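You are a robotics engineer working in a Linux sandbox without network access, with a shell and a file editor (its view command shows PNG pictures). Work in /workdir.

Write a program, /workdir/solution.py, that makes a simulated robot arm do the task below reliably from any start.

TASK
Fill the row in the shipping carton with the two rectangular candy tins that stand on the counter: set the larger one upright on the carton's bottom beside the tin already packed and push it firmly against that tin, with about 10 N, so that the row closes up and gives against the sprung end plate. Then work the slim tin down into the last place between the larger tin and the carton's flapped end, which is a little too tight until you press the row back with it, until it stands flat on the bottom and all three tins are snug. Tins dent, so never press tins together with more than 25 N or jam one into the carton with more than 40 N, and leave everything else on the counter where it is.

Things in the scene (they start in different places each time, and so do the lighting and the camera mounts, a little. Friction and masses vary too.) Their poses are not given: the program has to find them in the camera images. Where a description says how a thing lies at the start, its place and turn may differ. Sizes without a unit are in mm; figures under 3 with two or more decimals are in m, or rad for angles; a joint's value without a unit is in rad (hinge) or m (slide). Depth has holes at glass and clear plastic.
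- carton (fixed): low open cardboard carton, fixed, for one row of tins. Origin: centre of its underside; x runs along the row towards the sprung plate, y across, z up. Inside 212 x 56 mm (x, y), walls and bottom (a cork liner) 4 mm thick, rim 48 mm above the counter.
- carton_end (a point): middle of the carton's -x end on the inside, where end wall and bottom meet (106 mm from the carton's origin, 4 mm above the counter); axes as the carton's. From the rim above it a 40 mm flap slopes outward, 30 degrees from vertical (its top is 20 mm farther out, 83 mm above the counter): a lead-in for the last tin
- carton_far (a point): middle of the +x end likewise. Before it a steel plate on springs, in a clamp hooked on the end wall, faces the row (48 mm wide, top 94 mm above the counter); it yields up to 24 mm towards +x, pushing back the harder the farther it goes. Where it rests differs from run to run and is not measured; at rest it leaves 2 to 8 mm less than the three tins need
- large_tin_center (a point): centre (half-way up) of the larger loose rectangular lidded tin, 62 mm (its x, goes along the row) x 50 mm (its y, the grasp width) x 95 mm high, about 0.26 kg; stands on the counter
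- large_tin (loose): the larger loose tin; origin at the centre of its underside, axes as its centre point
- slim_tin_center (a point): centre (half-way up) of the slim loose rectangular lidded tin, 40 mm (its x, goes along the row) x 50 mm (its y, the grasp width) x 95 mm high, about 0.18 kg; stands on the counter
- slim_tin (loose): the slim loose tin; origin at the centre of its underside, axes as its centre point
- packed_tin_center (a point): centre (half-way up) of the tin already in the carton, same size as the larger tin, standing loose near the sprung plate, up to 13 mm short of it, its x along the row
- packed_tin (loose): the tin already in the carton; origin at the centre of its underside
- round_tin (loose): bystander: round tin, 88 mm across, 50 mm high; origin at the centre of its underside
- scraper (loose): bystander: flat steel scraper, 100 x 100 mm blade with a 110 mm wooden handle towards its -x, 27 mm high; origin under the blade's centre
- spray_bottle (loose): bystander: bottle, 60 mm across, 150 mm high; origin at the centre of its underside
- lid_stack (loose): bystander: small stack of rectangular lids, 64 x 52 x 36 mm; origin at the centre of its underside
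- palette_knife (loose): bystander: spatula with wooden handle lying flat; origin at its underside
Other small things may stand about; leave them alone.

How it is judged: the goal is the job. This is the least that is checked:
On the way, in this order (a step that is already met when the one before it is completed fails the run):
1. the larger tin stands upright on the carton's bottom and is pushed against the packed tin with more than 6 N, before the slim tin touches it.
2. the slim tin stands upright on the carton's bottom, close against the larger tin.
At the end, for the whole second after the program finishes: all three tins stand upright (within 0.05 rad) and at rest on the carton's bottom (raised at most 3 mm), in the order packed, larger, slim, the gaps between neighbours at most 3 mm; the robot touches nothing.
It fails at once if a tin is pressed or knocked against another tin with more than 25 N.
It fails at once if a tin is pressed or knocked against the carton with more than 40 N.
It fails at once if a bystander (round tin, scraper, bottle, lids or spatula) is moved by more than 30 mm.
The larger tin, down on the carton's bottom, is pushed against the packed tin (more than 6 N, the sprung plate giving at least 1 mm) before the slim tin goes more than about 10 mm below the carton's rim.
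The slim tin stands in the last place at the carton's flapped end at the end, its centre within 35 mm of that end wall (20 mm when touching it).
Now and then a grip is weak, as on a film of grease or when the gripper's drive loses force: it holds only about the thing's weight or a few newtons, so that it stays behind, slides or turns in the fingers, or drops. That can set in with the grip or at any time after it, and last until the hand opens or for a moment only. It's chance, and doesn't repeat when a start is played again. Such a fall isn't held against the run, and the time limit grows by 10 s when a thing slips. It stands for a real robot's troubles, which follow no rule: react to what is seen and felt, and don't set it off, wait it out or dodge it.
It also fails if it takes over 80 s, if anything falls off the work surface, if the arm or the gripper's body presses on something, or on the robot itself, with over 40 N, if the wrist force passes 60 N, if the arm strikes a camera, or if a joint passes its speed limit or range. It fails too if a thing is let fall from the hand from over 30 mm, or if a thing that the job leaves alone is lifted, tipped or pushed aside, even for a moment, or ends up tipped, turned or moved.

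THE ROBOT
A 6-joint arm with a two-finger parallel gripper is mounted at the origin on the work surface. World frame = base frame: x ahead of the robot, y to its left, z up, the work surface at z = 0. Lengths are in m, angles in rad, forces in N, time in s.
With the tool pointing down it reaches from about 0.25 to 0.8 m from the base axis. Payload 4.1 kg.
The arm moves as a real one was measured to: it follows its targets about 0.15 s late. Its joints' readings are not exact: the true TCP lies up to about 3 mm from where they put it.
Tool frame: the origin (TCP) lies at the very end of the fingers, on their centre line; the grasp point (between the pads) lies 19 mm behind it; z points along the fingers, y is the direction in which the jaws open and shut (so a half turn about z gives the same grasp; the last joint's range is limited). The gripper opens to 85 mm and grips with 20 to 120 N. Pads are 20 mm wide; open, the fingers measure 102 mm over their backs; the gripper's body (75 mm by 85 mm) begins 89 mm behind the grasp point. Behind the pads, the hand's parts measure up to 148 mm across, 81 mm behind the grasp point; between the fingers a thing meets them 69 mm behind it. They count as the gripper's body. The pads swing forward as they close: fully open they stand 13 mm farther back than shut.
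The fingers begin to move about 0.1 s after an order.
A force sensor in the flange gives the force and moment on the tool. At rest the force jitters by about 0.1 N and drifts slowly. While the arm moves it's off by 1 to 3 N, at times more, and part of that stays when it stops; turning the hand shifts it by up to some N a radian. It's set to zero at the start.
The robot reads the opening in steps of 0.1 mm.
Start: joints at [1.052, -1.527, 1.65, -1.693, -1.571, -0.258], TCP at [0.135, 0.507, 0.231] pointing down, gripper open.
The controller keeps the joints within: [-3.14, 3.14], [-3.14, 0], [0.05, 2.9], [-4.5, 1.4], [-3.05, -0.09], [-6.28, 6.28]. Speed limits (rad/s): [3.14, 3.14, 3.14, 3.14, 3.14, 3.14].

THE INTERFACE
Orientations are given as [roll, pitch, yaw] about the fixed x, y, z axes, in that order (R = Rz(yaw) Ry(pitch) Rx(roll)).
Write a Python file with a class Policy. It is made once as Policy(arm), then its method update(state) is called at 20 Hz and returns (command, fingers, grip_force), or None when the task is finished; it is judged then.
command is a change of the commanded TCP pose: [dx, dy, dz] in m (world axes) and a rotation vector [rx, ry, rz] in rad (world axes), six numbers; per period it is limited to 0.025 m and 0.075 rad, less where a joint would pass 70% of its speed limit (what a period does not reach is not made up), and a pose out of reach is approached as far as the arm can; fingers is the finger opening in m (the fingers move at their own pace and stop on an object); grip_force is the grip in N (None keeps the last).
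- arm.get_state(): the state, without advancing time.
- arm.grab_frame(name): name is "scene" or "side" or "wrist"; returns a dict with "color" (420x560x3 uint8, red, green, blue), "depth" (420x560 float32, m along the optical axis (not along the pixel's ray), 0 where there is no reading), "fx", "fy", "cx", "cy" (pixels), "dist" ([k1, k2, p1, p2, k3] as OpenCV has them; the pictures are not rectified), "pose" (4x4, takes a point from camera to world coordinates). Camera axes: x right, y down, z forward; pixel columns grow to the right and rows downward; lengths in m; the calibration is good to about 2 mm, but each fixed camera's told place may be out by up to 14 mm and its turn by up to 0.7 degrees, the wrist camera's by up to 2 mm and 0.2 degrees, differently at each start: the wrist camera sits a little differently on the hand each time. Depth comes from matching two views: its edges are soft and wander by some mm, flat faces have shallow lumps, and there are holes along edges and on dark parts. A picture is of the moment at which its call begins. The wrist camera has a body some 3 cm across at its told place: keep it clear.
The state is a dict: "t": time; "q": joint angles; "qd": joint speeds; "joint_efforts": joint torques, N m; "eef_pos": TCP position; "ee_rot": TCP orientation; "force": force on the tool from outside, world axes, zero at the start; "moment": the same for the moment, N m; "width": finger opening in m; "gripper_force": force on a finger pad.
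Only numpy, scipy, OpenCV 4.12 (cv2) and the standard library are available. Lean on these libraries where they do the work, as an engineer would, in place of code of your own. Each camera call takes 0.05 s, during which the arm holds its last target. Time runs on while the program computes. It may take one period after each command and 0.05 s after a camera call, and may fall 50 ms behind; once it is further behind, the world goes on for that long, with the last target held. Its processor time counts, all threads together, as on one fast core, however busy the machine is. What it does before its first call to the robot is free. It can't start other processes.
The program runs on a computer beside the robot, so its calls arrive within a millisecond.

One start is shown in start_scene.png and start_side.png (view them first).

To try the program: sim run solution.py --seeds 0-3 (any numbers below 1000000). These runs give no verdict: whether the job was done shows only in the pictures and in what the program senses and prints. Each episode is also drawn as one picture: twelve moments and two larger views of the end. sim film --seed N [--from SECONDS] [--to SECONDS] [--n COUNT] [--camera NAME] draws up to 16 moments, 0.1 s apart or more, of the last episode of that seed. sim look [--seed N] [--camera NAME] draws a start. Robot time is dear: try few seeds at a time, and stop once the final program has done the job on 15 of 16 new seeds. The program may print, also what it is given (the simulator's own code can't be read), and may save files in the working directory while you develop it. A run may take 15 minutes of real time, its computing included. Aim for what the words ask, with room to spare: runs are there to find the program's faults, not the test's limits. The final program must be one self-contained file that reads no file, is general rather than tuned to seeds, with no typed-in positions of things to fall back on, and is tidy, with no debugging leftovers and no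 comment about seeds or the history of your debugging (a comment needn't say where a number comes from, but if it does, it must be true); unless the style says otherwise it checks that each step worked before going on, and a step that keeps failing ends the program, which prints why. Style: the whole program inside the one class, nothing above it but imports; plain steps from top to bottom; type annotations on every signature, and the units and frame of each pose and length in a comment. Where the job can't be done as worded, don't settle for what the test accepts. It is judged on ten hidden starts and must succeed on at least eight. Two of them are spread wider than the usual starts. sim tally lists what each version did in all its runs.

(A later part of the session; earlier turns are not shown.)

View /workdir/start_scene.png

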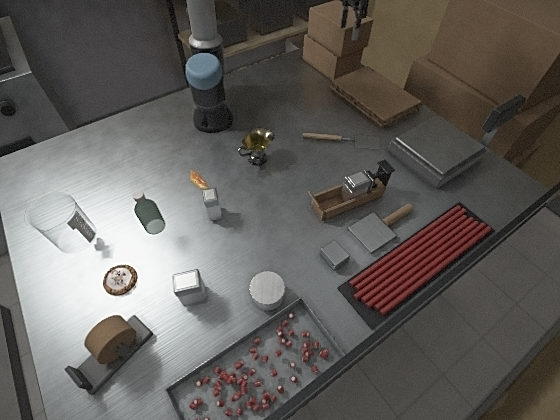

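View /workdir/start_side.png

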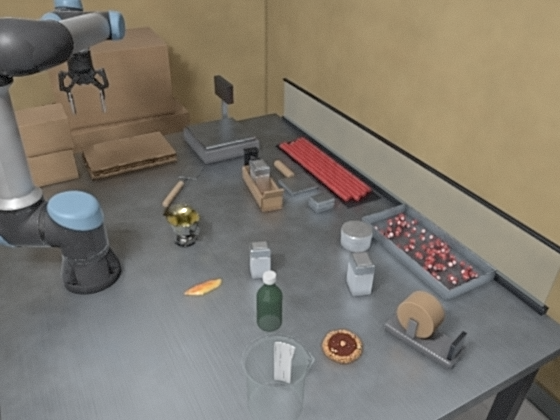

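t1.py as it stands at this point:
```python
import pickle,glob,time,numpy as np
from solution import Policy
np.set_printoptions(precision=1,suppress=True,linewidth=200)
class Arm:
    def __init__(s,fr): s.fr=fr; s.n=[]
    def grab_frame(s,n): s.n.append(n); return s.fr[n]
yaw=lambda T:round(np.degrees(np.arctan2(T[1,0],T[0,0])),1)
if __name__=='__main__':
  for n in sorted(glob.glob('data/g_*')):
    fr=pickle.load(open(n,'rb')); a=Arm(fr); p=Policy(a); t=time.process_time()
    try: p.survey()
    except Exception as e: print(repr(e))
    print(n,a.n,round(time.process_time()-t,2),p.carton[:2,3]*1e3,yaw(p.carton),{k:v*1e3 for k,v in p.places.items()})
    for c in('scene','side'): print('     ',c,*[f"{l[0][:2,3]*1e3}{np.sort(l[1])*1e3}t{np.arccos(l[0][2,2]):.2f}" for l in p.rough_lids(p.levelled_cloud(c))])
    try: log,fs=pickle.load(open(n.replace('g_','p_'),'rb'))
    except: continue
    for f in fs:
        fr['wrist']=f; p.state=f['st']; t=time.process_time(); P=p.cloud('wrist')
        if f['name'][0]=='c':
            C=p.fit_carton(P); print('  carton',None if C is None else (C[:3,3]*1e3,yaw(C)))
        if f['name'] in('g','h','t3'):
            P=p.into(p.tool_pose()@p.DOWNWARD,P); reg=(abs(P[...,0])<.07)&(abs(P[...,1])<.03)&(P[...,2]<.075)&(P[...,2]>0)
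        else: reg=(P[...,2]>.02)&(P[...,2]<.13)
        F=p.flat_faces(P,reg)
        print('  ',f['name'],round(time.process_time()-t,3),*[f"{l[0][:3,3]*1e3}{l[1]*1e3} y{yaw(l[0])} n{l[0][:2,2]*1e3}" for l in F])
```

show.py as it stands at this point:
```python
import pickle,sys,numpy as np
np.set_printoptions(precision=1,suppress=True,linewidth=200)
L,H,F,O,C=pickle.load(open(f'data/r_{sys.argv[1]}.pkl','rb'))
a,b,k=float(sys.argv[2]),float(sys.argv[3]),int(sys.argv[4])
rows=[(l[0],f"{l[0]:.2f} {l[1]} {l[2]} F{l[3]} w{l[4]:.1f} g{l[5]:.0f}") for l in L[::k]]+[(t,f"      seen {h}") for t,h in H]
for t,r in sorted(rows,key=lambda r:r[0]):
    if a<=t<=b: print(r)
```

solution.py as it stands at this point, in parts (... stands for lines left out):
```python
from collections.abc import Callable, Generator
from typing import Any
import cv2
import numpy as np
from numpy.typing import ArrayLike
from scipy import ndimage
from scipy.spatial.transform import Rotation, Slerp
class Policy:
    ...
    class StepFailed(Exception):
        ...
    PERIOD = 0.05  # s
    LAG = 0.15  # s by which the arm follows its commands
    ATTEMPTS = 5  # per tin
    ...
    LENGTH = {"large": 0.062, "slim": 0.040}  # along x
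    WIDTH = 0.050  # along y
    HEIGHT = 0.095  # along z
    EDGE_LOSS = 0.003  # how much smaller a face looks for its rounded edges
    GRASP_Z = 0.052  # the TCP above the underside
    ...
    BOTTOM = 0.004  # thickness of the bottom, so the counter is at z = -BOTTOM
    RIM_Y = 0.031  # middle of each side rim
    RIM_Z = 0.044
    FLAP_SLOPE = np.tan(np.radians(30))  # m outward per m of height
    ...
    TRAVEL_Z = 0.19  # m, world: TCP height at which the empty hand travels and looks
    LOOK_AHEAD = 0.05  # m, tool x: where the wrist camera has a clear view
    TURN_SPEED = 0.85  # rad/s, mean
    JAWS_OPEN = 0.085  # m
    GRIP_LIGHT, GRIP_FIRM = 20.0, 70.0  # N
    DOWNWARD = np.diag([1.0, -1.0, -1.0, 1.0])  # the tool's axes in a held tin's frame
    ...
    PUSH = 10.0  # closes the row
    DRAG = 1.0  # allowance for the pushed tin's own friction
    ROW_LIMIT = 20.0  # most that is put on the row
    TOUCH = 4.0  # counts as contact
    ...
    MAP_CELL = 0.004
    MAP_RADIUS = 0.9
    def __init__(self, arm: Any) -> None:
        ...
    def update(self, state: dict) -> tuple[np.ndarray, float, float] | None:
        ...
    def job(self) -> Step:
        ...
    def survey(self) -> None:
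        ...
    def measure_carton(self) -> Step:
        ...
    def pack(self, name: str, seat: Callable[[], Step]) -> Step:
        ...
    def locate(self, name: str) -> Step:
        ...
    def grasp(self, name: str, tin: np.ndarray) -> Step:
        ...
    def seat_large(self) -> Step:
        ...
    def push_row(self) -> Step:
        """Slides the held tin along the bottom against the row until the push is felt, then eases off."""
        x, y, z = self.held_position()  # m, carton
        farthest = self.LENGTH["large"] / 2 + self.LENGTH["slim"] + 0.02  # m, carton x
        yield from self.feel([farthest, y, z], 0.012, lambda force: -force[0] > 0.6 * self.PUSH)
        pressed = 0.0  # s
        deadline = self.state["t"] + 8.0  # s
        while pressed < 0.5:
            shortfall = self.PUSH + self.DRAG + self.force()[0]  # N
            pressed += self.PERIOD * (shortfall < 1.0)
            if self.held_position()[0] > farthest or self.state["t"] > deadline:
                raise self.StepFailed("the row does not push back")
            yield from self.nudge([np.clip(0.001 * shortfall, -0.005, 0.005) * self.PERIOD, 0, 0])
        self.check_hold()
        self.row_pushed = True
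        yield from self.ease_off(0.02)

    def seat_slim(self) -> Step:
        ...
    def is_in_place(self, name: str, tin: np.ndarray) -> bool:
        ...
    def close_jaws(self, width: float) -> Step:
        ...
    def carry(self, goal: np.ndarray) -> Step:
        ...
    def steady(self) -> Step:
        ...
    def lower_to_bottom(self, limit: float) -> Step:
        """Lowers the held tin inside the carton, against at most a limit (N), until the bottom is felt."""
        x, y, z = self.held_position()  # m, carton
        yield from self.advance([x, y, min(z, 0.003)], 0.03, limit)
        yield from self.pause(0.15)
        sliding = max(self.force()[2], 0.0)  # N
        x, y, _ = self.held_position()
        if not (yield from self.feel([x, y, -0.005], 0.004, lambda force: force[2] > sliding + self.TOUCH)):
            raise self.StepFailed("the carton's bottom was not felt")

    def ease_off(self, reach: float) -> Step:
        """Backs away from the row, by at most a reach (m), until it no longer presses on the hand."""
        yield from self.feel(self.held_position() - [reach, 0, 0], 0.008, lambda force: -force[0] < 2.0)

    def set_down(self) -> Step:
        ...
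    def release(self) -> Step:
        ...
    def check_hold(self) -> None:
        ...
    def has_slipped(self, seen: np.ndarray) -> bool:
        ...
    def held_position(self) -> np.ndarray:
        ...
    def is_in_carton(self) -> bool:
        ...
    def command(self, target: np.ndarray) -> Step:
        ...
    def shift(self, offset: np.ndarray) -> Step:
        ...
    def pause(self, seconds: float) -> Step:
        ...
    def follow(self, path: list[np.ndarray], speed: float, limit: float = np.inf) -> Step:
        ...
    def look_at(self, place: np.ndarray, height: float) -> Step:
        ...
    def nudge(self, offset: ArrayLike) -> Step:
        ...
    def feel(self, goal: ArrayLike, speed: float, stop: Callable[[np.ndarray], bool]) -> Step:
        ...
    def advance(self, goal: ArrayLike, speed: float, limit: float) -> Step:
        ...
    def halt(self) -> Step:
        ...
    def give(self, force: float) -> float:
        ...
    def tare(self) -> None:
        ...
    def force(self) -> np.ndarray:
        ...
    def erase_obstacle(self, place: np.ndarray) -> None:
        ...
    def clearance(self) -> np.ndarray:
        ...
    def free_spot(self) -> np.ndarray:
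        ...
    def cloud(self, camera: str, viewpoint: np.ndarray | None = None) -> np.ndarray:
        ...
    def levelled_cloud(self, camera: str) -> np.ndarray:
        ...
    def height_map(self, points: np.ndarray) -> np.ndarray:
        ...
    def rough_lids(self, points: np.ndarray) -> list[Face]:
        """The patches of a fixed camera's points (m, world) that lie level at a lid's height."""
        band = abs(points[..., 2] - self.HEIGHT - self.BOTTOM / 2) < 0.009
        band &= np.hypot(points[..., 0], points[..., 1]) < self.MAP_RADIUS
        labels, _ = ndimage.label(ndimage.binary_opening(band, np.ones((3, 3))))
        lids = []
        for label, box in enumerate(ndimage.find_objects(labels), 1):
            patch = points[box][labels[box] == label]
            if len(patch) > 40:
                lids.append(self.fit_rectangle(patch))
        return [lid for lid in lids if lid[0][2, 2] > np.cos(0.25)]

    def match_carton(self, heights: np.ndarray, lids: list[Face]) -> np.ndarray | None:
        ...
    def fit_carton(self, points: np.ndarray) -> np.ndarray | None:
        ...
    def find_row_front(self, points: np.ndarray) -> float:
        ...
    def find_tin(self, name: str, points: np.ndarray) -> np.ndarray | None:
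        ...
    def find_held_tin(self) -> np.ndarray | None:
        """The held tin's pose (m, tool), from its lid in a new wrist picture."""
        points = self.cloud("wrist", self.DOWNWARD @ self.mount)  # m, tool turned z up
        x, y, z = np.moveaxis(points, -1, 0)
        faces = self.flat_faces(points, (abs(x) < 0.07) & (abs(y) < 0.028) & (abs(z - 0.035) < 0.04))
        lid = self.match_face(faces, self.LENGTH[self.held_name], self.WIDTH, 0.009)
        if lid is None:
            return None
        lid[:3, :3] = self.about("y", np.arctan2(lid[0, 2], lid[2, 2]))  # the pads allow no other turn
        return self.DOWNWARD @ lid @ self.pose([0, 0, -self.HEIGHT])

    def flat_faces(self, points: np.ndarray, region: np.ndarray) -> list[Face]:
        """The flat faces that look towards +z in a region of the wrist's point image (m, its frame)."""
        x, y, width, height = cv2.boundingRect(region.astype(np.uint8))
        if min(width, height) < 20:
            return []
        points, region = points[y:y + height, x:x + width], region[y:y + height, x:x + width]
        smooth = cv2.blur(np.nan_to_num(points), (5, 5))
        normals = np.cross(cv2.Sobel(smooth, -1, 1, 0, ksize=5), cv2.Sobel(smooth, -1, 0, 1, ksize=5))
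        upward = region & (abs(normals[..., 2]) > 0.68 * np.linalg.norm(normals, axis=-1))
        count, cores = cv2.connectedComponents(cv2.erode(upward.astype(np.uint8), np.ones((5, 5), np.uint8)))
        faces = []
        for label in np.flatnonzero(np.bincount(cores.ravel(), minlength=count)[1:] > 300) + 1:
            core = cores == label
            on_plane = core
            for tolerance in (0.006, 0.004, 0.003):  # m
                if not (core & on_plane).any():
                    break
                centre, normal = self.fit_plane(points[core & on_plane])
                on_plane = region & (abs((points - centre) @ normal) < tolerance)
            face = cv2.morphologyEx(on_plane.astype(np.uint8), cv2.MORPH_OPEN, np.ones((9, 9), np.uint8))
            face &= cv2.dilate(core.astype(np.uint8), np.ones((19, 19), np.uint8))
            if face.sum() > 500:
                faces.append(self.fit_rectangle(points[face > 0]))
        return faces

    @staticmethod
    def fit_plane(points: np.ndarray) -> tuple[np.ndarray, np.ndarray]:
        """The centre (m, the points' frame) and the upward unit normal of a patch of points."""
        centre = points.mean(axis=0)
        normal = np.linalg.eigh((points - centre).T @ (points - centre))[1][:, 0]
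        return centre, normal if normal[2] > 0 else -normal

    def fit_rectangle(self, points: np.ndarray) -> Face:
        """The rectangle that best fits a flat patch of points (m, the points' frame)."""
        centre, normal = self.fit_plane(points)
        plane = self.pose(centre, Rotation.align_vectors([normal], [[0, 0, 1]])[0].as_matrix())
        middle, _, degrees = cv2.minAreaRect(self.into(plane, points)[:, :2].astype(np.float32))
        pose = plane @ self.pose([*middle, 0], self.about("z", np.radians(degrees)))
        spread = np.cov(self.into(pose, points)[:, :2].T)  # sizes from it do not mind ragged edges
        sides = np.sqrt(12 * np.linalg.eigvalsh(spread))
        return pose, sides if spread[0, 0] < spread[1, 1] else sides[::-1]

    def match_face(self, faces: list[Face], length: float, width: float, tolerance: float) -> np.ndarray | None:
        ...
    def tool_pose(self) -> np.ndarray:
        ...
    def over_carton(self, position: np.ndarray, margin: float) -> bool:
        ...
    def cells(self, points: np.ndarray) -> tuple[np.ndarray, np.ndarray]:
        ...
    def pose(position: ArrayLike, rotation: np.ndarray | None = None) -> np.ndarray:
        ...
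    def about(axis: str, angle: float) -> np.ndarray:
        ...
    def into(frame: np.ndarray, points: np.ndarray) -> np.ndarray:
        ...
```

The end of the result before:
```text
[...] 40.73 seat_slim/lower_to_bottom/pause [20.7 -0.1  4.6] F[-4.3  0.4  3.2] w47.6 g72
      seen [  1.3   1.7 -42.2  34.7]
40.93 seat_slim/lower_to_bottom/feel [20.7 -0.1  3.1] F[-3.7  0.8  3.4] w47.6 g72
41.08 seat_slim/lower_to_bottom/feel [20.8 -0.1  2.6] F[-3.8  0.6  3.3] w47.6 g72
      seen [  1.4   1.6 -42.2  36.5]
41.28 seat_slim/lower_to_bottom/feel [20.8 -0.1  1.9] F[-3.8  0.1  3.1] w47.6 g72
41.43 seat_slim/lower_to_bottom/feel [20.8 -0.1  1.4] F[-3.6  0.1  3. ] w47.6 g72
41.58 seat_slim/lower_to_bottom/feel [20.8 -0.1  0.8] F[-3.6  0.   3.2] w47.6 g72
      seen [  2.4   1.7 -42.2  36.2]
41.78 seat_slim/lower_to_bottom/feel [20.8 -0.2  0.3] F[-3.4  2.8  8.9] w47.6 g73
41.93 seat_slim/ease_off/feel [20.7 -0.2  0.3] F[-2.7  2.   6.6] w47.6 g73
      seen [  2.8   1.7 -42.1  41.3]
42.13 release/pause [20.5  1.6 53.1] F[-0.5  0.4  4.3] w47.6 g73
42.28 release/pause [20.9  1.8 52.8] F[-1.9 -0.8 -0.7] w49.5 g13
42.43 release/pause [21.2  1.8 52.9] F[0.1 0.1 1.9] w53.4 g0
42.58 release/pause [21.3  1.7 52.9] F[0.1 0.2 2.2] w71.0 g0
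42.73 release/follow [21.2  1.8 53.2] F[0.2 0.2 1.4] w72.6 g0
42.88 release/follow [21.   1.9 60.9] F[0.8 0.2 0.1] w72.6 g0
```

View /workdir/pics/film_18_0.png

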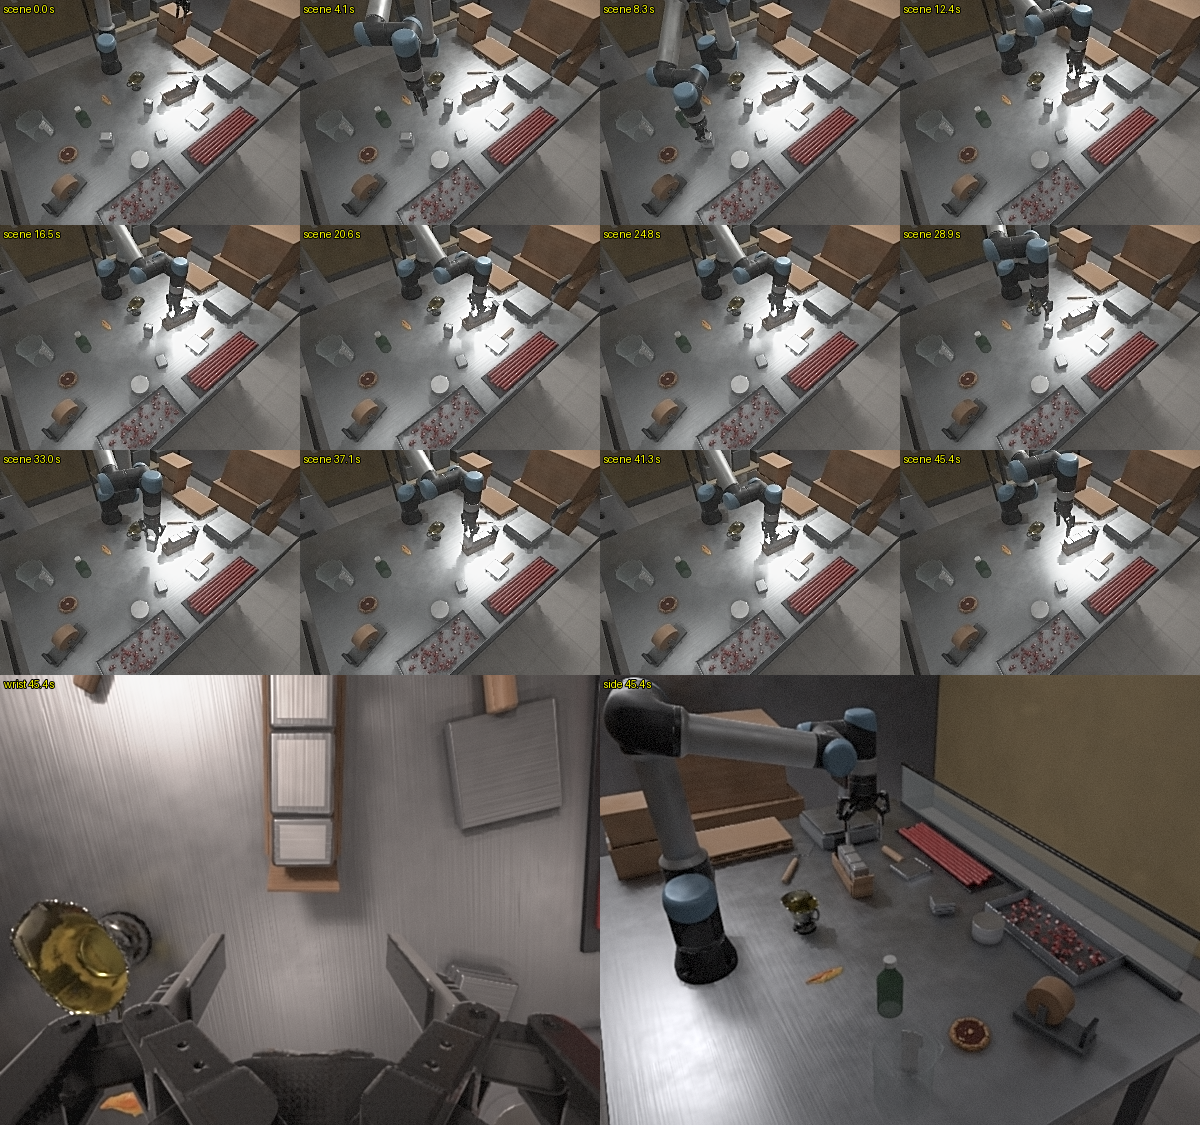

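```bash
cd /workdir; python3 - <<'E'
s=open('solution.py').read()
s=s.replace('''                faces.append(self.fit_rectangle(points[face > 0]))
''','''                inset = cv2.distanceTransform(np.pad(face, 1), cv2.DIST_L2, 3)[1:-1, 1:-1]  # pixels
                normal = self.fit_plane(points[inset > 0.3 * inset.max()])[1]  # clear of the rounded edges
                faces.append(self.fit_rectangle(points[face > 0], normal))
''')
s=s.replace('''def fit_rectangle(self, points: np.ndarray) -> Face:''','''def fit_rectangle(self, points: np.ndarray, normal: np.ndarray) -> Face:''')
s=s.replace('''        centre, normal = self.fit_plane(points)
        plane = self.pose(centre, R''','''        plane = self.pose(points.mean(axis=0), R''')
s=s.replace("lids.append(self.fit_rectangle(patch))","lids.append(self.fit_rectangle(patch, self.fit_plane(patch)[1]))")
s=s.replace('''        faces = self.flat_faces(points, (abs(x) < 0.07) & (abs(y) < 0.028) & (abs(z - 0.035) < 0.04))
        lid = self.match_face(faces, self.LENGTH[self.held_name], self.WIDTH, 0.009)
''','''        length = self.LENGTH[self.held_name]  # m
        region = (abs(x) < 0.07) & (abs(y) < 0.028) & (abs(z - 0.035) < 0.04)
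        faces = self.flat_faces(points, region)
        for face, sides in faces:
            extent = abs(face[0, :2]) @ sides + self.EDGE_LOSS  # m, along x
            if extent > length + 0.003:  # the neighbour's lid runs on from this one: cut it off
                faces = self.flat_faces(points, region & (x < face[0, 3] - extent / 2 + length))
                break
        lid = self.match_face(faces, length, self.WIDTH, 0.009)
''')
s=s.replace("np.clip(0.001 * shortfall, -0.005, 0.005)","np.clip(0.002 * shortfall, -0.008, 0.008)")
s=s.replace("[reach, 0, 0], 0.008,","[reach, 0, 0], 0.012,")
s=s.replace("[x, y, min(z, 0.003)], 0.03, limit","[x, y, min(z, 0.003)], 0.04, limit")
open('solution.py','w').write(s)
E
python3 t1.py | grep -E "^   (t3|g|h)";cat solution.py devtail.py > dev.py; sim run dev.py --seeds 1-6
```

```text
   t3 0.009 [ 6.5 -5.4 42.5][58.8 47.4] y2.3 n[ 3.7 -4. ]
   g 0.009 [ 7.4 -1.9 41.7][47.7 58.8] y89.1 n[ 4.6 -3.3]
   h 0.009 [ 7.3 -1.8 41.7][58.9 47.9] y0.0 n[ 4.7 -3.1]
   t3 0.008 [-1.3  4.6 41.4][58.5 47.3] y2.6 n[3.  0.4]
   g 0.009 [-1.6  0.4 40.7][58.4 47.5] y0.5 n[ 5.  -0.6]
   h 0.009 [-1.6  0.2 40.7][58.8 47.8] y1.0 n[3.6 0.8]
seed 1: ran (59.38 s, 0.12 s of it while the program computed)
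  peaks (forces smoothed over 0.04 s; joint_speed as a share of its limit): {'wrist_N': 10.96, 'joint_speed': 0.4}
  printed:
     find large 4.4 ([-253.7, -60.4, -3.5], 0.0) front 92.6
     find large 22.0 ([68.3, 0.9, 0.4], 0.0) front 38.1
     find slim 24.2 ([-321.4, -151.3, -3.3], 0.0) front 38.1
    At 34.7 s, slim tin: it slipped in the fingers.
     find slim 37.3 ([19.0, 0.7, 46.9], 0.0) front 39.2
    At 44.4 s, slim tin: it slipped in the fingers.
     find slim 47.1 ([20.5, 0.1, 36.7], 0.0) front 41.1
    At 49.8 s, slim tin: it slipped in the fingers.
     find slim 52.1 ([20.3, 1.5, 19.2], 0.0) front 39.9
     find slim 58.0 ([20.5, 3.0, 0.6], 0.0) front 0.6
    Done: the three tins stand in the row.
     log 946175
      close_jaws [1.2 1.2 9.5]  seat_large/lower [1.3 2.1 6. ]  push_row [11.   2.2  8. ]  seat_slim/adv [8.  1.1 6.7]  seat_slim/lower [0.7 1.4 7.2]
seed 2: ran (43.58 s, 0.12 s of it while the program computed)
  peaks (forces smoothed over 0.04 s; joint_speed as a share of its limit): {'wrist_N': 11.36, 'joint_speed': 0.41}
  printed:
     find large 5.1 ([-317.1, -137.6, -3.5], 0.0) front 89.4
     find large 24.8 ([67.5, 0.2, 0.1], 0.0) front 36.6
     find slim 26.6 ([-255.6, 66.9, -4.0], 0.0) front 36.6
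    At 39.8 s, slim tin: it slipped in the fingers.
     find slim 42.2 ([20.3, 0.2, 1.5], 0.0) front -0.5
    Done: the three tins stand in the row.
     log 956665
      close_jaws [ 0.7  1.  10.5]  seat_large/lower [0.8 1.7 5.3]  push_row [11.   2.7  7.6]  seat_slim/adv [8.9 1.  7.5]  seat_slim/lower [4.7 0.9 4.6]
seed 3: ran (51.63 s, 0.17 s of it while the program computed)
  peaks (forces smoothed over 0.04 s; joint_speed as a share of its limit): {'wrist_N': 10.45, 'joint_speed': 0.36}
  printed:
     find large 4.7 ([-214.2, 62.7, -3.6], 0.0) front 88.8
     find large 21.7 ([65.6, 1.2, 0.3], 0.0) front 34.7
     find slim 24.0 ([-363.7, 168.0, -3.6], 0.0) front 34.7
    At 35.4 s, slim tin: it slipped in the fingers.
     find slim 37.5 ([14.7, 0.7, 52.1], 0.0) front 34.4
     find slim 50.3 ([21.2, 0.9, 0.3], 0.0) front 0.5
    Done: the three tins stand in the row.
     log 958492
      close_jaws [1.3 1.6 8.1]  seat_large/lower [1.1 2.  6.1]  push_row [10.9  2.6  7.8]  seat_slim/adv [9.5 0.7 9.2]  seat_slim/lower [4.7 2.1 9.7]
seed 4: ran (41.86 s, 0.16 s of it while the program computed)
  peaks (forces smoothed over 0.04 s; joint_speed as a share of its limit): {'wrist_N': 10.94, 'joint_speed': 0.4}
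  printed:
     find large 4.6 ([-219.1, 6.6, -3.4], 0.0) front 92.9
     find large 21.7 ([67.9, 1.2, 0.4], 0.0) front 36.7
     find slim 23.8 ([-330.0, 72.7, -3.4], 0.0) front 36.7
     find slim 40.5 ([20.3, 1.2, 0.6], 0.0) front 0.3
    Done: the three tins stand in the row.
     log 955209
      close_jaws [0.6 0.6 8. ]  seat_large/lower [1.  1.3 6.2]  push_row [10.9  1.8  8. ]  seat_slim/adv [8.3 0.9 6.4]  seat_slim/lower [4.9 1.1 7.9]
seed 5: ran (42.69 s, 0.14 s of it while the program computed)
  peaks (forces smoothed over 0.04 s; joint_speed as a share of its limit): {'wrist_N': 11.95, 'joint_speed': 0.42}
  printed:
     find large 4.3 ([-89.0, 119.5, -3.7], 0.0) front 91.9
     find large 22.8 ([65.7, 1.0, 0.3], 0.0) front 34.9
     find slim 24.9 ([-310.9, 119.8, -3.5], 0.0) front 34.9
     find slim 41.3 ([21.3, 0.7, 0.3], 0.0) front 0.9
    Done: the three tins stand in the row.
     log 950070
      close_jaws [ 0.9  0.7 10.3]  seat_large/lower [1.5 1.3 7.6]  push_row [10.7  1.6  9.3]  seat_slim/adv [8.9 1.5 9.8]  seat_slim/lower [ 4.6  2.8 10.9]
seed 6: ran (40.83 s, 0.12 s of it while the program computed)
  peaks (forces smoothed over 0.04 s; joint_speed as a share of its limit): {'wrist_N': 12.36, 'joint_speed': 0.41}
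  printed:
     find large 4.7 ([-141.5, -9.6, -3.6], 0.0) front 90.6
     find large 21.9 ([65.9, 1.2, 0.2], 0.0) front 34.8
     find slim 23.4 ([-164.0, -98.1, -3.4], 0.0) front 34.8
     find slim 39.5 ([21.2, 0.6, 0.2], 0.0) front 1.0
    Done: the three tins stand in the row.
     log 943466
      close_jaws [0.8 1.2 8.1]  seat_large/lower [1.8 1.4 6.4]  push_row [10.8  2.1  8.6]  seat_slim/adv [ 9.6  2.8 12.3]  seat_slim/lower [ 3.7  2.9 11.3]
seed 1 drawn, picture: /workdir/pics/film_24_1.png
seed 2 drawn, picture: /workdir/pics/film_24_2.png
seed 3 drawn, picture: /workdir/pics/film_24_3.png
seed 4 drawn, picture: /workdir/pics/film_24_4.png
seed 5 drawn, picture: /workdir/pics/film_24_5.png
seed 6 drawn, picture: /workdir/pics/film_24_6.png
6 run
```

```bash
cd /workdir; python3 show.py 946175 31.5 35.3 3; echo; python3 show.py 946175 42 45 3; echo;python3 show.py 946175 48.5 50.5 2; echo; python3 show.py 956665 36 40.5 3; echo; python3 show.py 958492 32 36 3; echo; python3 show.py 943466 32 37 3
```

```text
      seen [  0.9  -0.3 -42.7  12.9]
31.62 seat_slim/advance/feel [14.   0.2 94.9] F[-0.2  0.4 -0.1] w48.9 g35
31.77 seat_slim/advance/feel [14.   0.1 92.6] F[-0.1  0.4  0.2] w48.9 g35
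31.93 seat_slim/advance/feel [14.   0.1 87.9] F[-0.2  0.1 -0.4] w48.9 g35
      seen [  1.   -0.5 -42.7  11.5]
32.12 seat_slim/advance/feel [14.   0.1 80.6] F[-0.4  0.2 -0.1] w48.9 g35
32.27 seat_slim/advance/feel [14.   0.1 74.3] F[-0.4  0.4  0.5] w48.9 g35
      seen [  0.8  -0.4 -42.7  15.5]
32.48 seat_slim/advance/feel [14.   0.1 66.3] F[-0.1  0.5  0.4] w48.9 g35
32.62 seat_slim/advance/feel [14.2  0.2 61.5] F[-0.2  0.4 -0.1] w48.9 g35
      seen [  1.   -0.3 -42.7  13.3]
32.83 seat_slim/advance/feel [15.2  0.2 58.8] F[-0.1  0.2  0.1] w48.9 g35
32.98 seat_slim/advance/feel [15.9  0.1 57.6] F[-0.2  0.6  0.5] w48.9 g35
33.12 seat_slim/advance/feel [16.7  0.1 56. ] F[-0.3  0.8 -0. ] w48.9 g35
      seen [  0.8  -0.4 -42.7  14.1]
33.33 seat_slim/advance/feel [17.7  0.1 54.4] F[-0.5  0.3  0.6] w48.9 g34
33.48 seat_slim/advance/feel [18.5  0.1 53. ] F[-0.8  0.4 -0.1] w48.9 g34
      seen [  1.4  -0.5 -41.9  39.6]
33.67 seat_slim/advance/feel [19.4 -0.  51.3] F[-2.3  1.   4.4] w48.9 g34
33.83 seat_slim/advance/feel [20.1 -0.2 50.1] F[-2.4  0.4  4.8] w48.9 g34
      seen [  0.1  -0.4 -41.9  43.4]
34.02 seat_slim/advance/feel [21.1 -0.3 48.2] F[-2.9  0.1  4.6] w48.9 g35
34.17 seat_slim/advance/feel [21.4 -0.3 47.1] F[-0.8  0.7  5.9] w48.9 g36
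34.33 seat_slim/advance/feel [21.5 -0.3 45.7] F[-0.6  0.7  6.5] w48.9 g37
      seen [ -1.   -0.3 -44.5  28.8]
34.52 seat_slim/advance/feel [21.5 -0.3 44.1] F[-0.3  0.6  6.1] w49.0 g35
34.67 seat_slim/advance/feel [21.5 -0.3 42.7] F[-0.4  0.8  6.3] w49.0 g35
      seen [37.6 -0.7 -0.5 14.2]
      seen [37.7 -0.6 -0.9 16.4]
34.92 set_down/feel [58.4  0.3 -0.2] F[-0.1  0.2  5.7] w49.1 g35
35.08 set_down/feel [58.4  0.3 -0.9] F[-0.2  0.7  5.8] w49.1 g35
      seen [38.  -1.  -2.8 15.7]
35.27 set_down/feel [58.4  0.3 -2.2] F[0.  0.6 6.2] w49.1 g35

42.02 seat_slim/advance/feel [15.1  0.1 85.5] F[-0.   0.4  0.2] w47.7 g72
      seen [  0.9  -0.3 -42.4  14.2]
42.23 seat_slim/advance/feel [15.1  0.1 77.6] F[-0.7  0.5  0.7] w47.7 g72
42.38 seat_slim/advance/feel [15.1  0.2 70.7] F[-0.4  0.1  0.5] w47.7 g72
      seen [  0.6  -0.3 -42.4  16. ]
42.58 seat_slim/advance/feel [15.1  0.2 62.2] F[-0.2  0.1  0.5] w47.7 g72
42.73 seat_slim/advance/feel [15.5  0.2 58.6] F[-0.5  0.2  0.4] w47.7 g72
      seen [  0.8  -0.4 -42.4  18.2]
42.92 seat_slim/advance/feel [16.5  0.2 56.2] F[-1.4  0.4  0.2] w47.7 g72
43.08 seat_slim/advance/feel [17.   0.2 55. ] F[-3.   0.3  0.5] w47.7 g72
43.23 seat_slim/advance/feel [17.5  0.1 53.6] F[-5.   1.1  0.8] w47.7 g72
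      seen [  0.7  -0.4 -42.4  22.1]
43.42 seat_slim/advance/feel [18.3  0.1 51.9] F[-6.3  0.2  1.1] w47.7 g72
43.58 seat_slim/advance/feel [19.1  0.1 50.4] F[-7.   0.2  1.1] w47.7 g72
      seen [  0.7  -0.3 -42.4  26.4]
43.77 seat_slim/advance/feel [20.   0.1 48.7] F[-7.5  0.2  1.2] w47.7 g72
43.92 seat_slim/advance/feel [20.3  0.  47.4] F[-8.   0.2  1.9] w47.7 g72
      seen [  0.8  -0.2 -42.4  27.1]
44.12 seat_slim/advance/feel [20.4  0.  45.5] F[-6.8  0.3  2.5] w47.7 g72
44.27 seat_slim/advance/feel [20.6 -0.  44.4] F[-5.5  0.4  1.9] w47.7 g72
44.42 set_down/feel [60.3  0.9  1.2] F[-5.4  0.6  2.3] w47.7 g72
      seen [40.7 -0.9  0.4 16.2]
      seen [39.9 -1.3 -0.1 18.1]
44.67 set_down/feel [60.3  0.9 -0.3] F[-5.4  0.   1.7] w47.7 g72
44.83 set_down/feel [60.3  0.9 -1.1] F[-5.5  0.1  1.9] w47.7 g72
      seen [40.2 -1.1 -1.9 19.2]

48.58 grasp/close_jaws [20.3  0.1 88.8] F[ 0.2 -0.4  0.1] w55.0 g0
48.67 grasp/close_jaws [20.3  0.1 88.8] F[ 0.2 -0.1  0.2] w53.1 g0
48.77 grasp/close_jaws [20.3  0.1 88.8] F[ 0.3 -0.3  0.3] w51.1 g0
48.88 grasp/close_jaws [20.3  0.1 88.9] F[ 0.3 -0.2  1.4] w49.4 g19
48.98 grasp/close_jaws/pause [20.3  0.1 88.9] F[ 0.4 -0.2  1.7] w49.3 g21
49.08 grasp/close_jaws/pause [20.3  0.1 88.9] F[ 0.4 -0.2  1.5] w47.7 g72
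49.17 grasp/close_jaws/pause [20.3  0.1 88.9] F[ 0.5 -0.2  1.6] w47.7 g72
49.27 seat_slim/lower_to_bottom/advance/feel [20.   0.4 36.3] F[ 0.2 -0.1  1.6] w47.7 g72
      seen [  1.1  -0.3 -42.5  15.1]
      seen [  1.1  -0.  -42.5  17. ]
49.48 seat_slim/lower_to_bottom/advance/feel [20.   0.3 35.4] F[ 0.3 -0.3  1.9] w47.7 g72
49.58 seat_slim/lower_to_bottom/advance/feel [20.   0.2 33.4] F[ 0.7 -0.9  1.3] w48.1 g62
49.67 seat_slim/lower_to_bottom/advance/feel [20.   0.2 30.1] F[-0.   0.1  1.4] w49.0 g30
49.77 set_down/feel [60.6  1.   2.5] F[ 0.2 -0.6  1.7] w49.1 g28
      seen [ 40.6  -0.7 -16.8   0.8]
      seen [ 40.4  -1.  -18.7   1.6]
49.98 set_down/feel [60.6  1.  -2.5] F[0.9 0.3 1.7] w49.1 g28
50.08 set_down/feel [60.6  1.  -3.1] F[0.7 0.1 1.8] w49.1 g28
50.17 release/pause [20.4  0.  72.5] F[0.6 0.1 2. ] w49.1 g28
      seen [ 40.6  -0.8 -23.1   3.8]
      seen [ 40.8  -0.9 -23.5   6.7]
50.38 release/pause [20.4  0.  71.6] F[0.7 0.1 1.8] w49.1 g28
50.48 release/pause [20.3  0.1 71.4] F[ 0.3 -0.   0.5] w51.1 g0

36.08 seat_slim/advance/feel [13.2  0.2 62.2] F[0.3 0.5 0.2] w47.7 g72
      seen [ -0.5   1.4 -42.2  13. ]
36.27 seat_slim/advance/feel [14.3  0.2 60.2] F[0.4 0.9 0.1] w47.7 g72
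36.42 seat_slim/advance/feel [15.   0.2 59. ] F[0.  0.9 0.1] w47.7 g72
36.58 seat_slim/advance/feel [15.6  0.1 57.5] F[-1.6  0.3  0.6] w47.7 g72
      seen [ -0.3   1.4 -42.2  17.3]
36.77 seat_slim/advance/feel [16.2  0.1 55.9] F[-4.3  0.3  1.1] w47.7 g72
36.92 seat_slim/advance/feel [16.7  0.  54.5] F[-6.1  0.4  1.6] w47.7 g72
      seen [ -0.4   1.3 -42.2  22.9]
37.12 seat_slim/advance/feel [17.7 -0.  52.7] F[-6.5  0.2  1.9] w47.7 g72
37.27 seat_slim/advance/feel [18.4 -0.  51.4] F[-6.7  0.3  1.6] w47.7 g72
      seen [ -0.5   1.4 -42.2  28.1]
37.48 seat_slim/advance/feel [19.4 -0.  49.5] F[-7.8  0.4  1.9] w47.7 g72
37.62 seat_slim/advance/feel [20.  -0.1 48.3] F[-8.7  0.1  2.5] w47.7 g72
37.77 seat_slim/advance/feel [20.2 -0.1 46.9] F[-8.5 -0.   2. ] w47.7 g72
      seen [ -0.7   1.2 -42.2  23.7]
37.98 seat_slim/advance/feel [20.2 -0.1 45.3] F[-7.6  0.7  3.5] w47.7 g72
38.12 seat_slim/advance/feel [20.5 -0.2 44.1] F[-5.4  1.   7.5] w47.7 g73
      seen [ -0.5   1.4 -42.3  21.6]
38.33 seat_slim/advance/feel [20.7 -0.1 42.3] F[-4.9  0.3  3.3] w47.7 g72
38.48 seat_slim/advance/feel [20.7 -0.1 41. ] F[-4.8  0.6  3.2] w47.7 g72
      seen [ -0.4   1.4 -42.2  19.2]
38.67 seat_slim/lower_to_bottom/advance/feel [20.7 -0.1 38.3] F[-4.6  0.6  3.4] w47.7 g72
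38.83 seat_slim/lower_to_bottom/advance/feel [20.7 -0.2 34.5] F[-4.3  0.6  3.4] w47.7 g72
38.98 seat_slim/lower_to_bottom/advance/feel [20.8 -0.2 28.8] F[-4.2  0.2  3.6] w47.7 g72
      seen [ -0.6   1.2 -42.2  24.5]
39.17 seat_slim/lower_to_bottom/advance/feel [20.8 -0.2 22.3] F[-4.   0.9  4.1] w47.7 g73
39.33 seat_slim/lower_to_bottom/advance/feel [20.8 -0.2 16.8] F[-4.   0.2  4. ] w47.7 g73
      seen [ 37.8   0.9 -27.   12.6]
      seen [ -0.4   1.3 -42.2  25.2]
39.58 seat_slim/lower_to_bottom/advance/feel [20.9 -0.1  9.3] F[-3.5  0.9  4.3] w47.7 g73
39.73 seat_slim/lower_to_bottom/pause [20.9 -0.2  5.1] F[-2.7  0.   3.9] w47.7 g73
      seen [ 36.7   1.1 -37.7  12.4]
      seen [ 36.4   0.8 -38.2  15.6]
39.98 set_down/feel [57.8  0.5 -0.4] F[-2.7  0.9  4.1] w47.7 g73
40.12 set_down/feel [57.8  0.4 -1. ] F[-2.8  0.7  4.1] w47.7 g73
      seen [ -0.5   1.3 -42.2  22.7]
      seen [ -0.6   1.3 -42.2  21.5]
40.38 release/pause [22.1  1.3 54.1] F[-2.5  0.2  4.5] w47.7 g73

32.08 seat_slim/advance/feel [ 10.7   0.1 105.5] F[ 0.5 -0.2  0.2] w48.9 g33
32.23 seat_slim/advance/feel [ 10.7   0.1 102.7] F[0.2 0.  0.1] w48.9 g33
      seen [  0.8   1.1 -42.7  15.3]
32.42 seat_slim/advance/feel [10.7  0.1 99.5] F[0.1 0.2 0.4] w48.9 g33
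32.58 seat_slim/advance/feel [10.7  0.1 96.7] F[-0.1 -0.2  0.2] w48.9 g33
      seen [  1.1   1.2 -42.7  15.7]
32.77 seat_slim/advance/feel [10.7  0.1 93.2] F[ 0.5 -0.2  0.6] w48.9 g33
32.92 seat_slim/advance/feel [10.7  0.1 89.7] F[ 0.1 -0.2  0.6] w48.9 g33
      seen [  0.9   1.  -42.7  14. ]
33.12 seat_slim/advance/feel [10.7  0.1 81.3] F[0.7 0.3 0.2] w48.9 g33
33.27 seat_slim/advance/feel [10.7  0.1 75.6] F[ 0.3 -0.2  0.6] w48.9 g33
33.42 seat_slim/advance/feel [10.7  0.1 69. ] F[-0.5  0.1 -0.3] w48.9 g33
      seen [  0.8   1.2 -42.6  15. ]
33.62 seat_slim/advance/feel [11.4  0.2 65.4] F[ 0.2 -0.2 -0.2] w48.9 g33
33.77 seat_slim/advance/feel [12.2  0.1 63.9] F[ 0.4 -0.3 -0.1] w48.9 g33
      seen [  0.9   0.7 -42.7  13.4]
33.98 seat_slim/advance/feel [13.3  0.2 62.1] F[ 0.4 -0.2  0.2] w48.9 g33
34.12 seat_slim/advance/feel [14.   0.1 60.7] F[-0.6 -0.1  0.3] w48.9 g33
      seen [  0.9   1.  -42.5  23.2]
34.33 seat_slim/advance/feel [15.1  0.2 58.8] F[-0.1 -0.6 -0.2] w48.9 g33
34.48 seat_slim/advance/feel [15.8  0.1 57.6] F[ 0.3 -0.2  0. ] w48.9 g33
34.62 seat_slim/advance/feel [16.6  0.1 56.1] F[-0.7 -0.2  1. ] w48.9 g33
      seen [  0.5   1.3 -41.9  51.7]
34.83 seat_slim/advance/feel [17.4 -0.2 54.8] F[-0.8  0.4  5.4] w48.9 g34
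34.98 seat_slim/advance/feel [18.2 -0.2 53.5] F[-1.   0.4  5.9] w48.9 g35
      seen [ -0.8   1.3 -44.4  50.2]
35.17 seat_slim/advance/feel [19.3 -0.2 51.7] F[-1.2  0.5  5.7] w48.9 g37
35.33 seat_slim/advance/feel [20.1 -0.2 50.4] F[-1.2  0.7  6.2] w48.9 g39
      seen [ -3.1   0.7 -48.   47.6]
      seen [ -3.2   1.4 -47.6  45.8]
35.58 set_down/feel [13.7 -0.5 53.2] F[-0.2  0.3  8.3] w47.7 g80
35.73 release/pause [21.1  0.8 99.2] F[ 2.2 -0.3 12.1] w47.7 g81
35.88 release/pause [21.2  1.2 99.4] F[ 0.7 -1.8  0.9] w48.9 g42

      seen [  1.4   1.6 -42.4  14.5]
32.17 seat_slim/advance/feel [11.1  0.2 66.5] F[ 0.5  0.6 -0.1] w47.6 g72
32.33 seat_slim/advance/feel [11.7  0.1 64.9] F[-0.   0.4  0.7] w47.6 g72
32.48 seat_slim/advance/feel [12.6  0.1 63.3] F[0.4 0.  0.2] w47.6 g72
      seen [  1.1   1.8 -42.4  16.6]
32.67 seat_slim/advance/feel [13.5  0.1 61.6] F[-0.7  0.1  0.3] w47.6 g72
32.83 seat_slim/advance/feel [14.1  0.  60.3] F[-1.3 -0.1  0.6] w47.6 g72
      seen [  1.4   1.6 -42.3  19.8]
33.02 seat_slim/advance/feel [14.7 -0.  58.6] F[-4.6  0.5  1.2] w47.6 g72
33.17 seat_slim/advance/feel [15.2 -0.1 57.3] F[-5.9  0.6  0.9] w47.6 g72
      seen [  1.2   1.7 -42.4  24.2]
33.38 seat_slim/advance/feel [16.2 -0.1 55.4] F[-7.   0.5  1.6] w47.6 g72
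33.52 seat_slim/advance/feel [16.8 -0.1 54.2] F[-7.4 -0.1  2.1] w47.6 g72
33.67 seat_slim/advance/feel [17.6 -0.1 52.7] F[-7.9  0.8  1.7] w47.6 g72
      seen [  1.3   1.7 -42.4  26.6]
33.88 seat_slim/advance/feel [18.5 -0.1 51.1] F[-8.6  0.3  2.5] w47.6 g72
34.02 seat_slim/advance/feel [19.2 -0.2 49.6] F[-8.8  0.1  2.2] w47.6 g72
      seen [  1.4   1.6 -42.3  26.7]
34.23 seat_slim/advance/feel [19.9 -0.2 47.9] F[-9.5 -0.1  1.9] w47.6 g72
34.38 seat_slim/advance/feel [20.  -0.2 46.7] F[-9.3  0.1  2. ] w47.6 g72
      seen [  1.4   1.8 -42.4  24.7]
34.58 seat_slim/advance/feel [20.3 -0.4 45.1] F[-6.   0.7  6.8] w47.6 g73
34.73 seat_slim/advance/feel [20.5 -0.5 44.2] F[-3.7  2.1 11.8] w47.6 g73
34.88 seat_slim/advance/feel [20.7 -0.4 42.7] F[-3.6  0.2  3.6] w47.6 g73
      seen [  1.3   1.7 -42.4  24.8]
35.08 seat_slim/advance/feel [20.7 -0.3 41. ] F[-3.9  0.3  4.4] w47.6 g73
35.23 seat_slim/lower_to_bottom/advance/feel [20.7 -0.3 39.4] F[-3.5  0.3  4.5] w47.6 g73
      seen [  1.4   1.7 -42.4  21.4]
35.42 seat_slim/lower_to_bottom/advance/feel [20.8 -0.3 33.9] F[-2.9 -0.4  4.3] w47.6 g73
35.58 seat_slim/lower_to_bottom/advance/feel [20.8 -0.4 28.9] F[-3.2 -0.4  4.5] w47.6 g73
      seen [  1.5   1.6 -42.4  26.4]
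35.77 seat_slim/lower_to_bottom/advance/feel [20.9 -0.3 21.4] F[-2.4  0.1  4.8] w47.6 g73
35.92 seat_slim/lower_to_bottom/advance/feel [20.9 -0.4 16.8] F[-2.1 -0.2  5.6] w47.6 g73
36.08 seat_slim/lower_to_bottom/advance/feel [20.9 -0.4 11.1] F[-1.4  0.6  6. ] w47.6 g73
      seen [  1.4   1.8 -42.4  24.1]
36.27 seat_slim/lower_to_bottom/pause [21.  -0.3  5. ] F[-1.2  0.2  5.7] w47.6 g73
36.42 seat_slim/lower_to_bottom/feel [21.  -0.3  3.5] F[-1.3  0.2  5.5] w47.6 g73
      seen [  1.5   1.7 -42.4  24.1]
36.62 seat_slim/lower_to_bottom/feel [21.  -0.4  2.8] F[-1.   0.2  5.8] w47.6 g73
36.77 seat_slim/lower_to_bottom/feel [21.  -0.4  2.3] F[-1.3  0.   5.5] w47.6 g73
      seen [  1.5   1.6 -42.4  26.7]
36.98 seat_slim/lower_to_bottom/feel [21.  -0.4  1.6] F[-1.5  0.4  5.7] w47.6 g73
```

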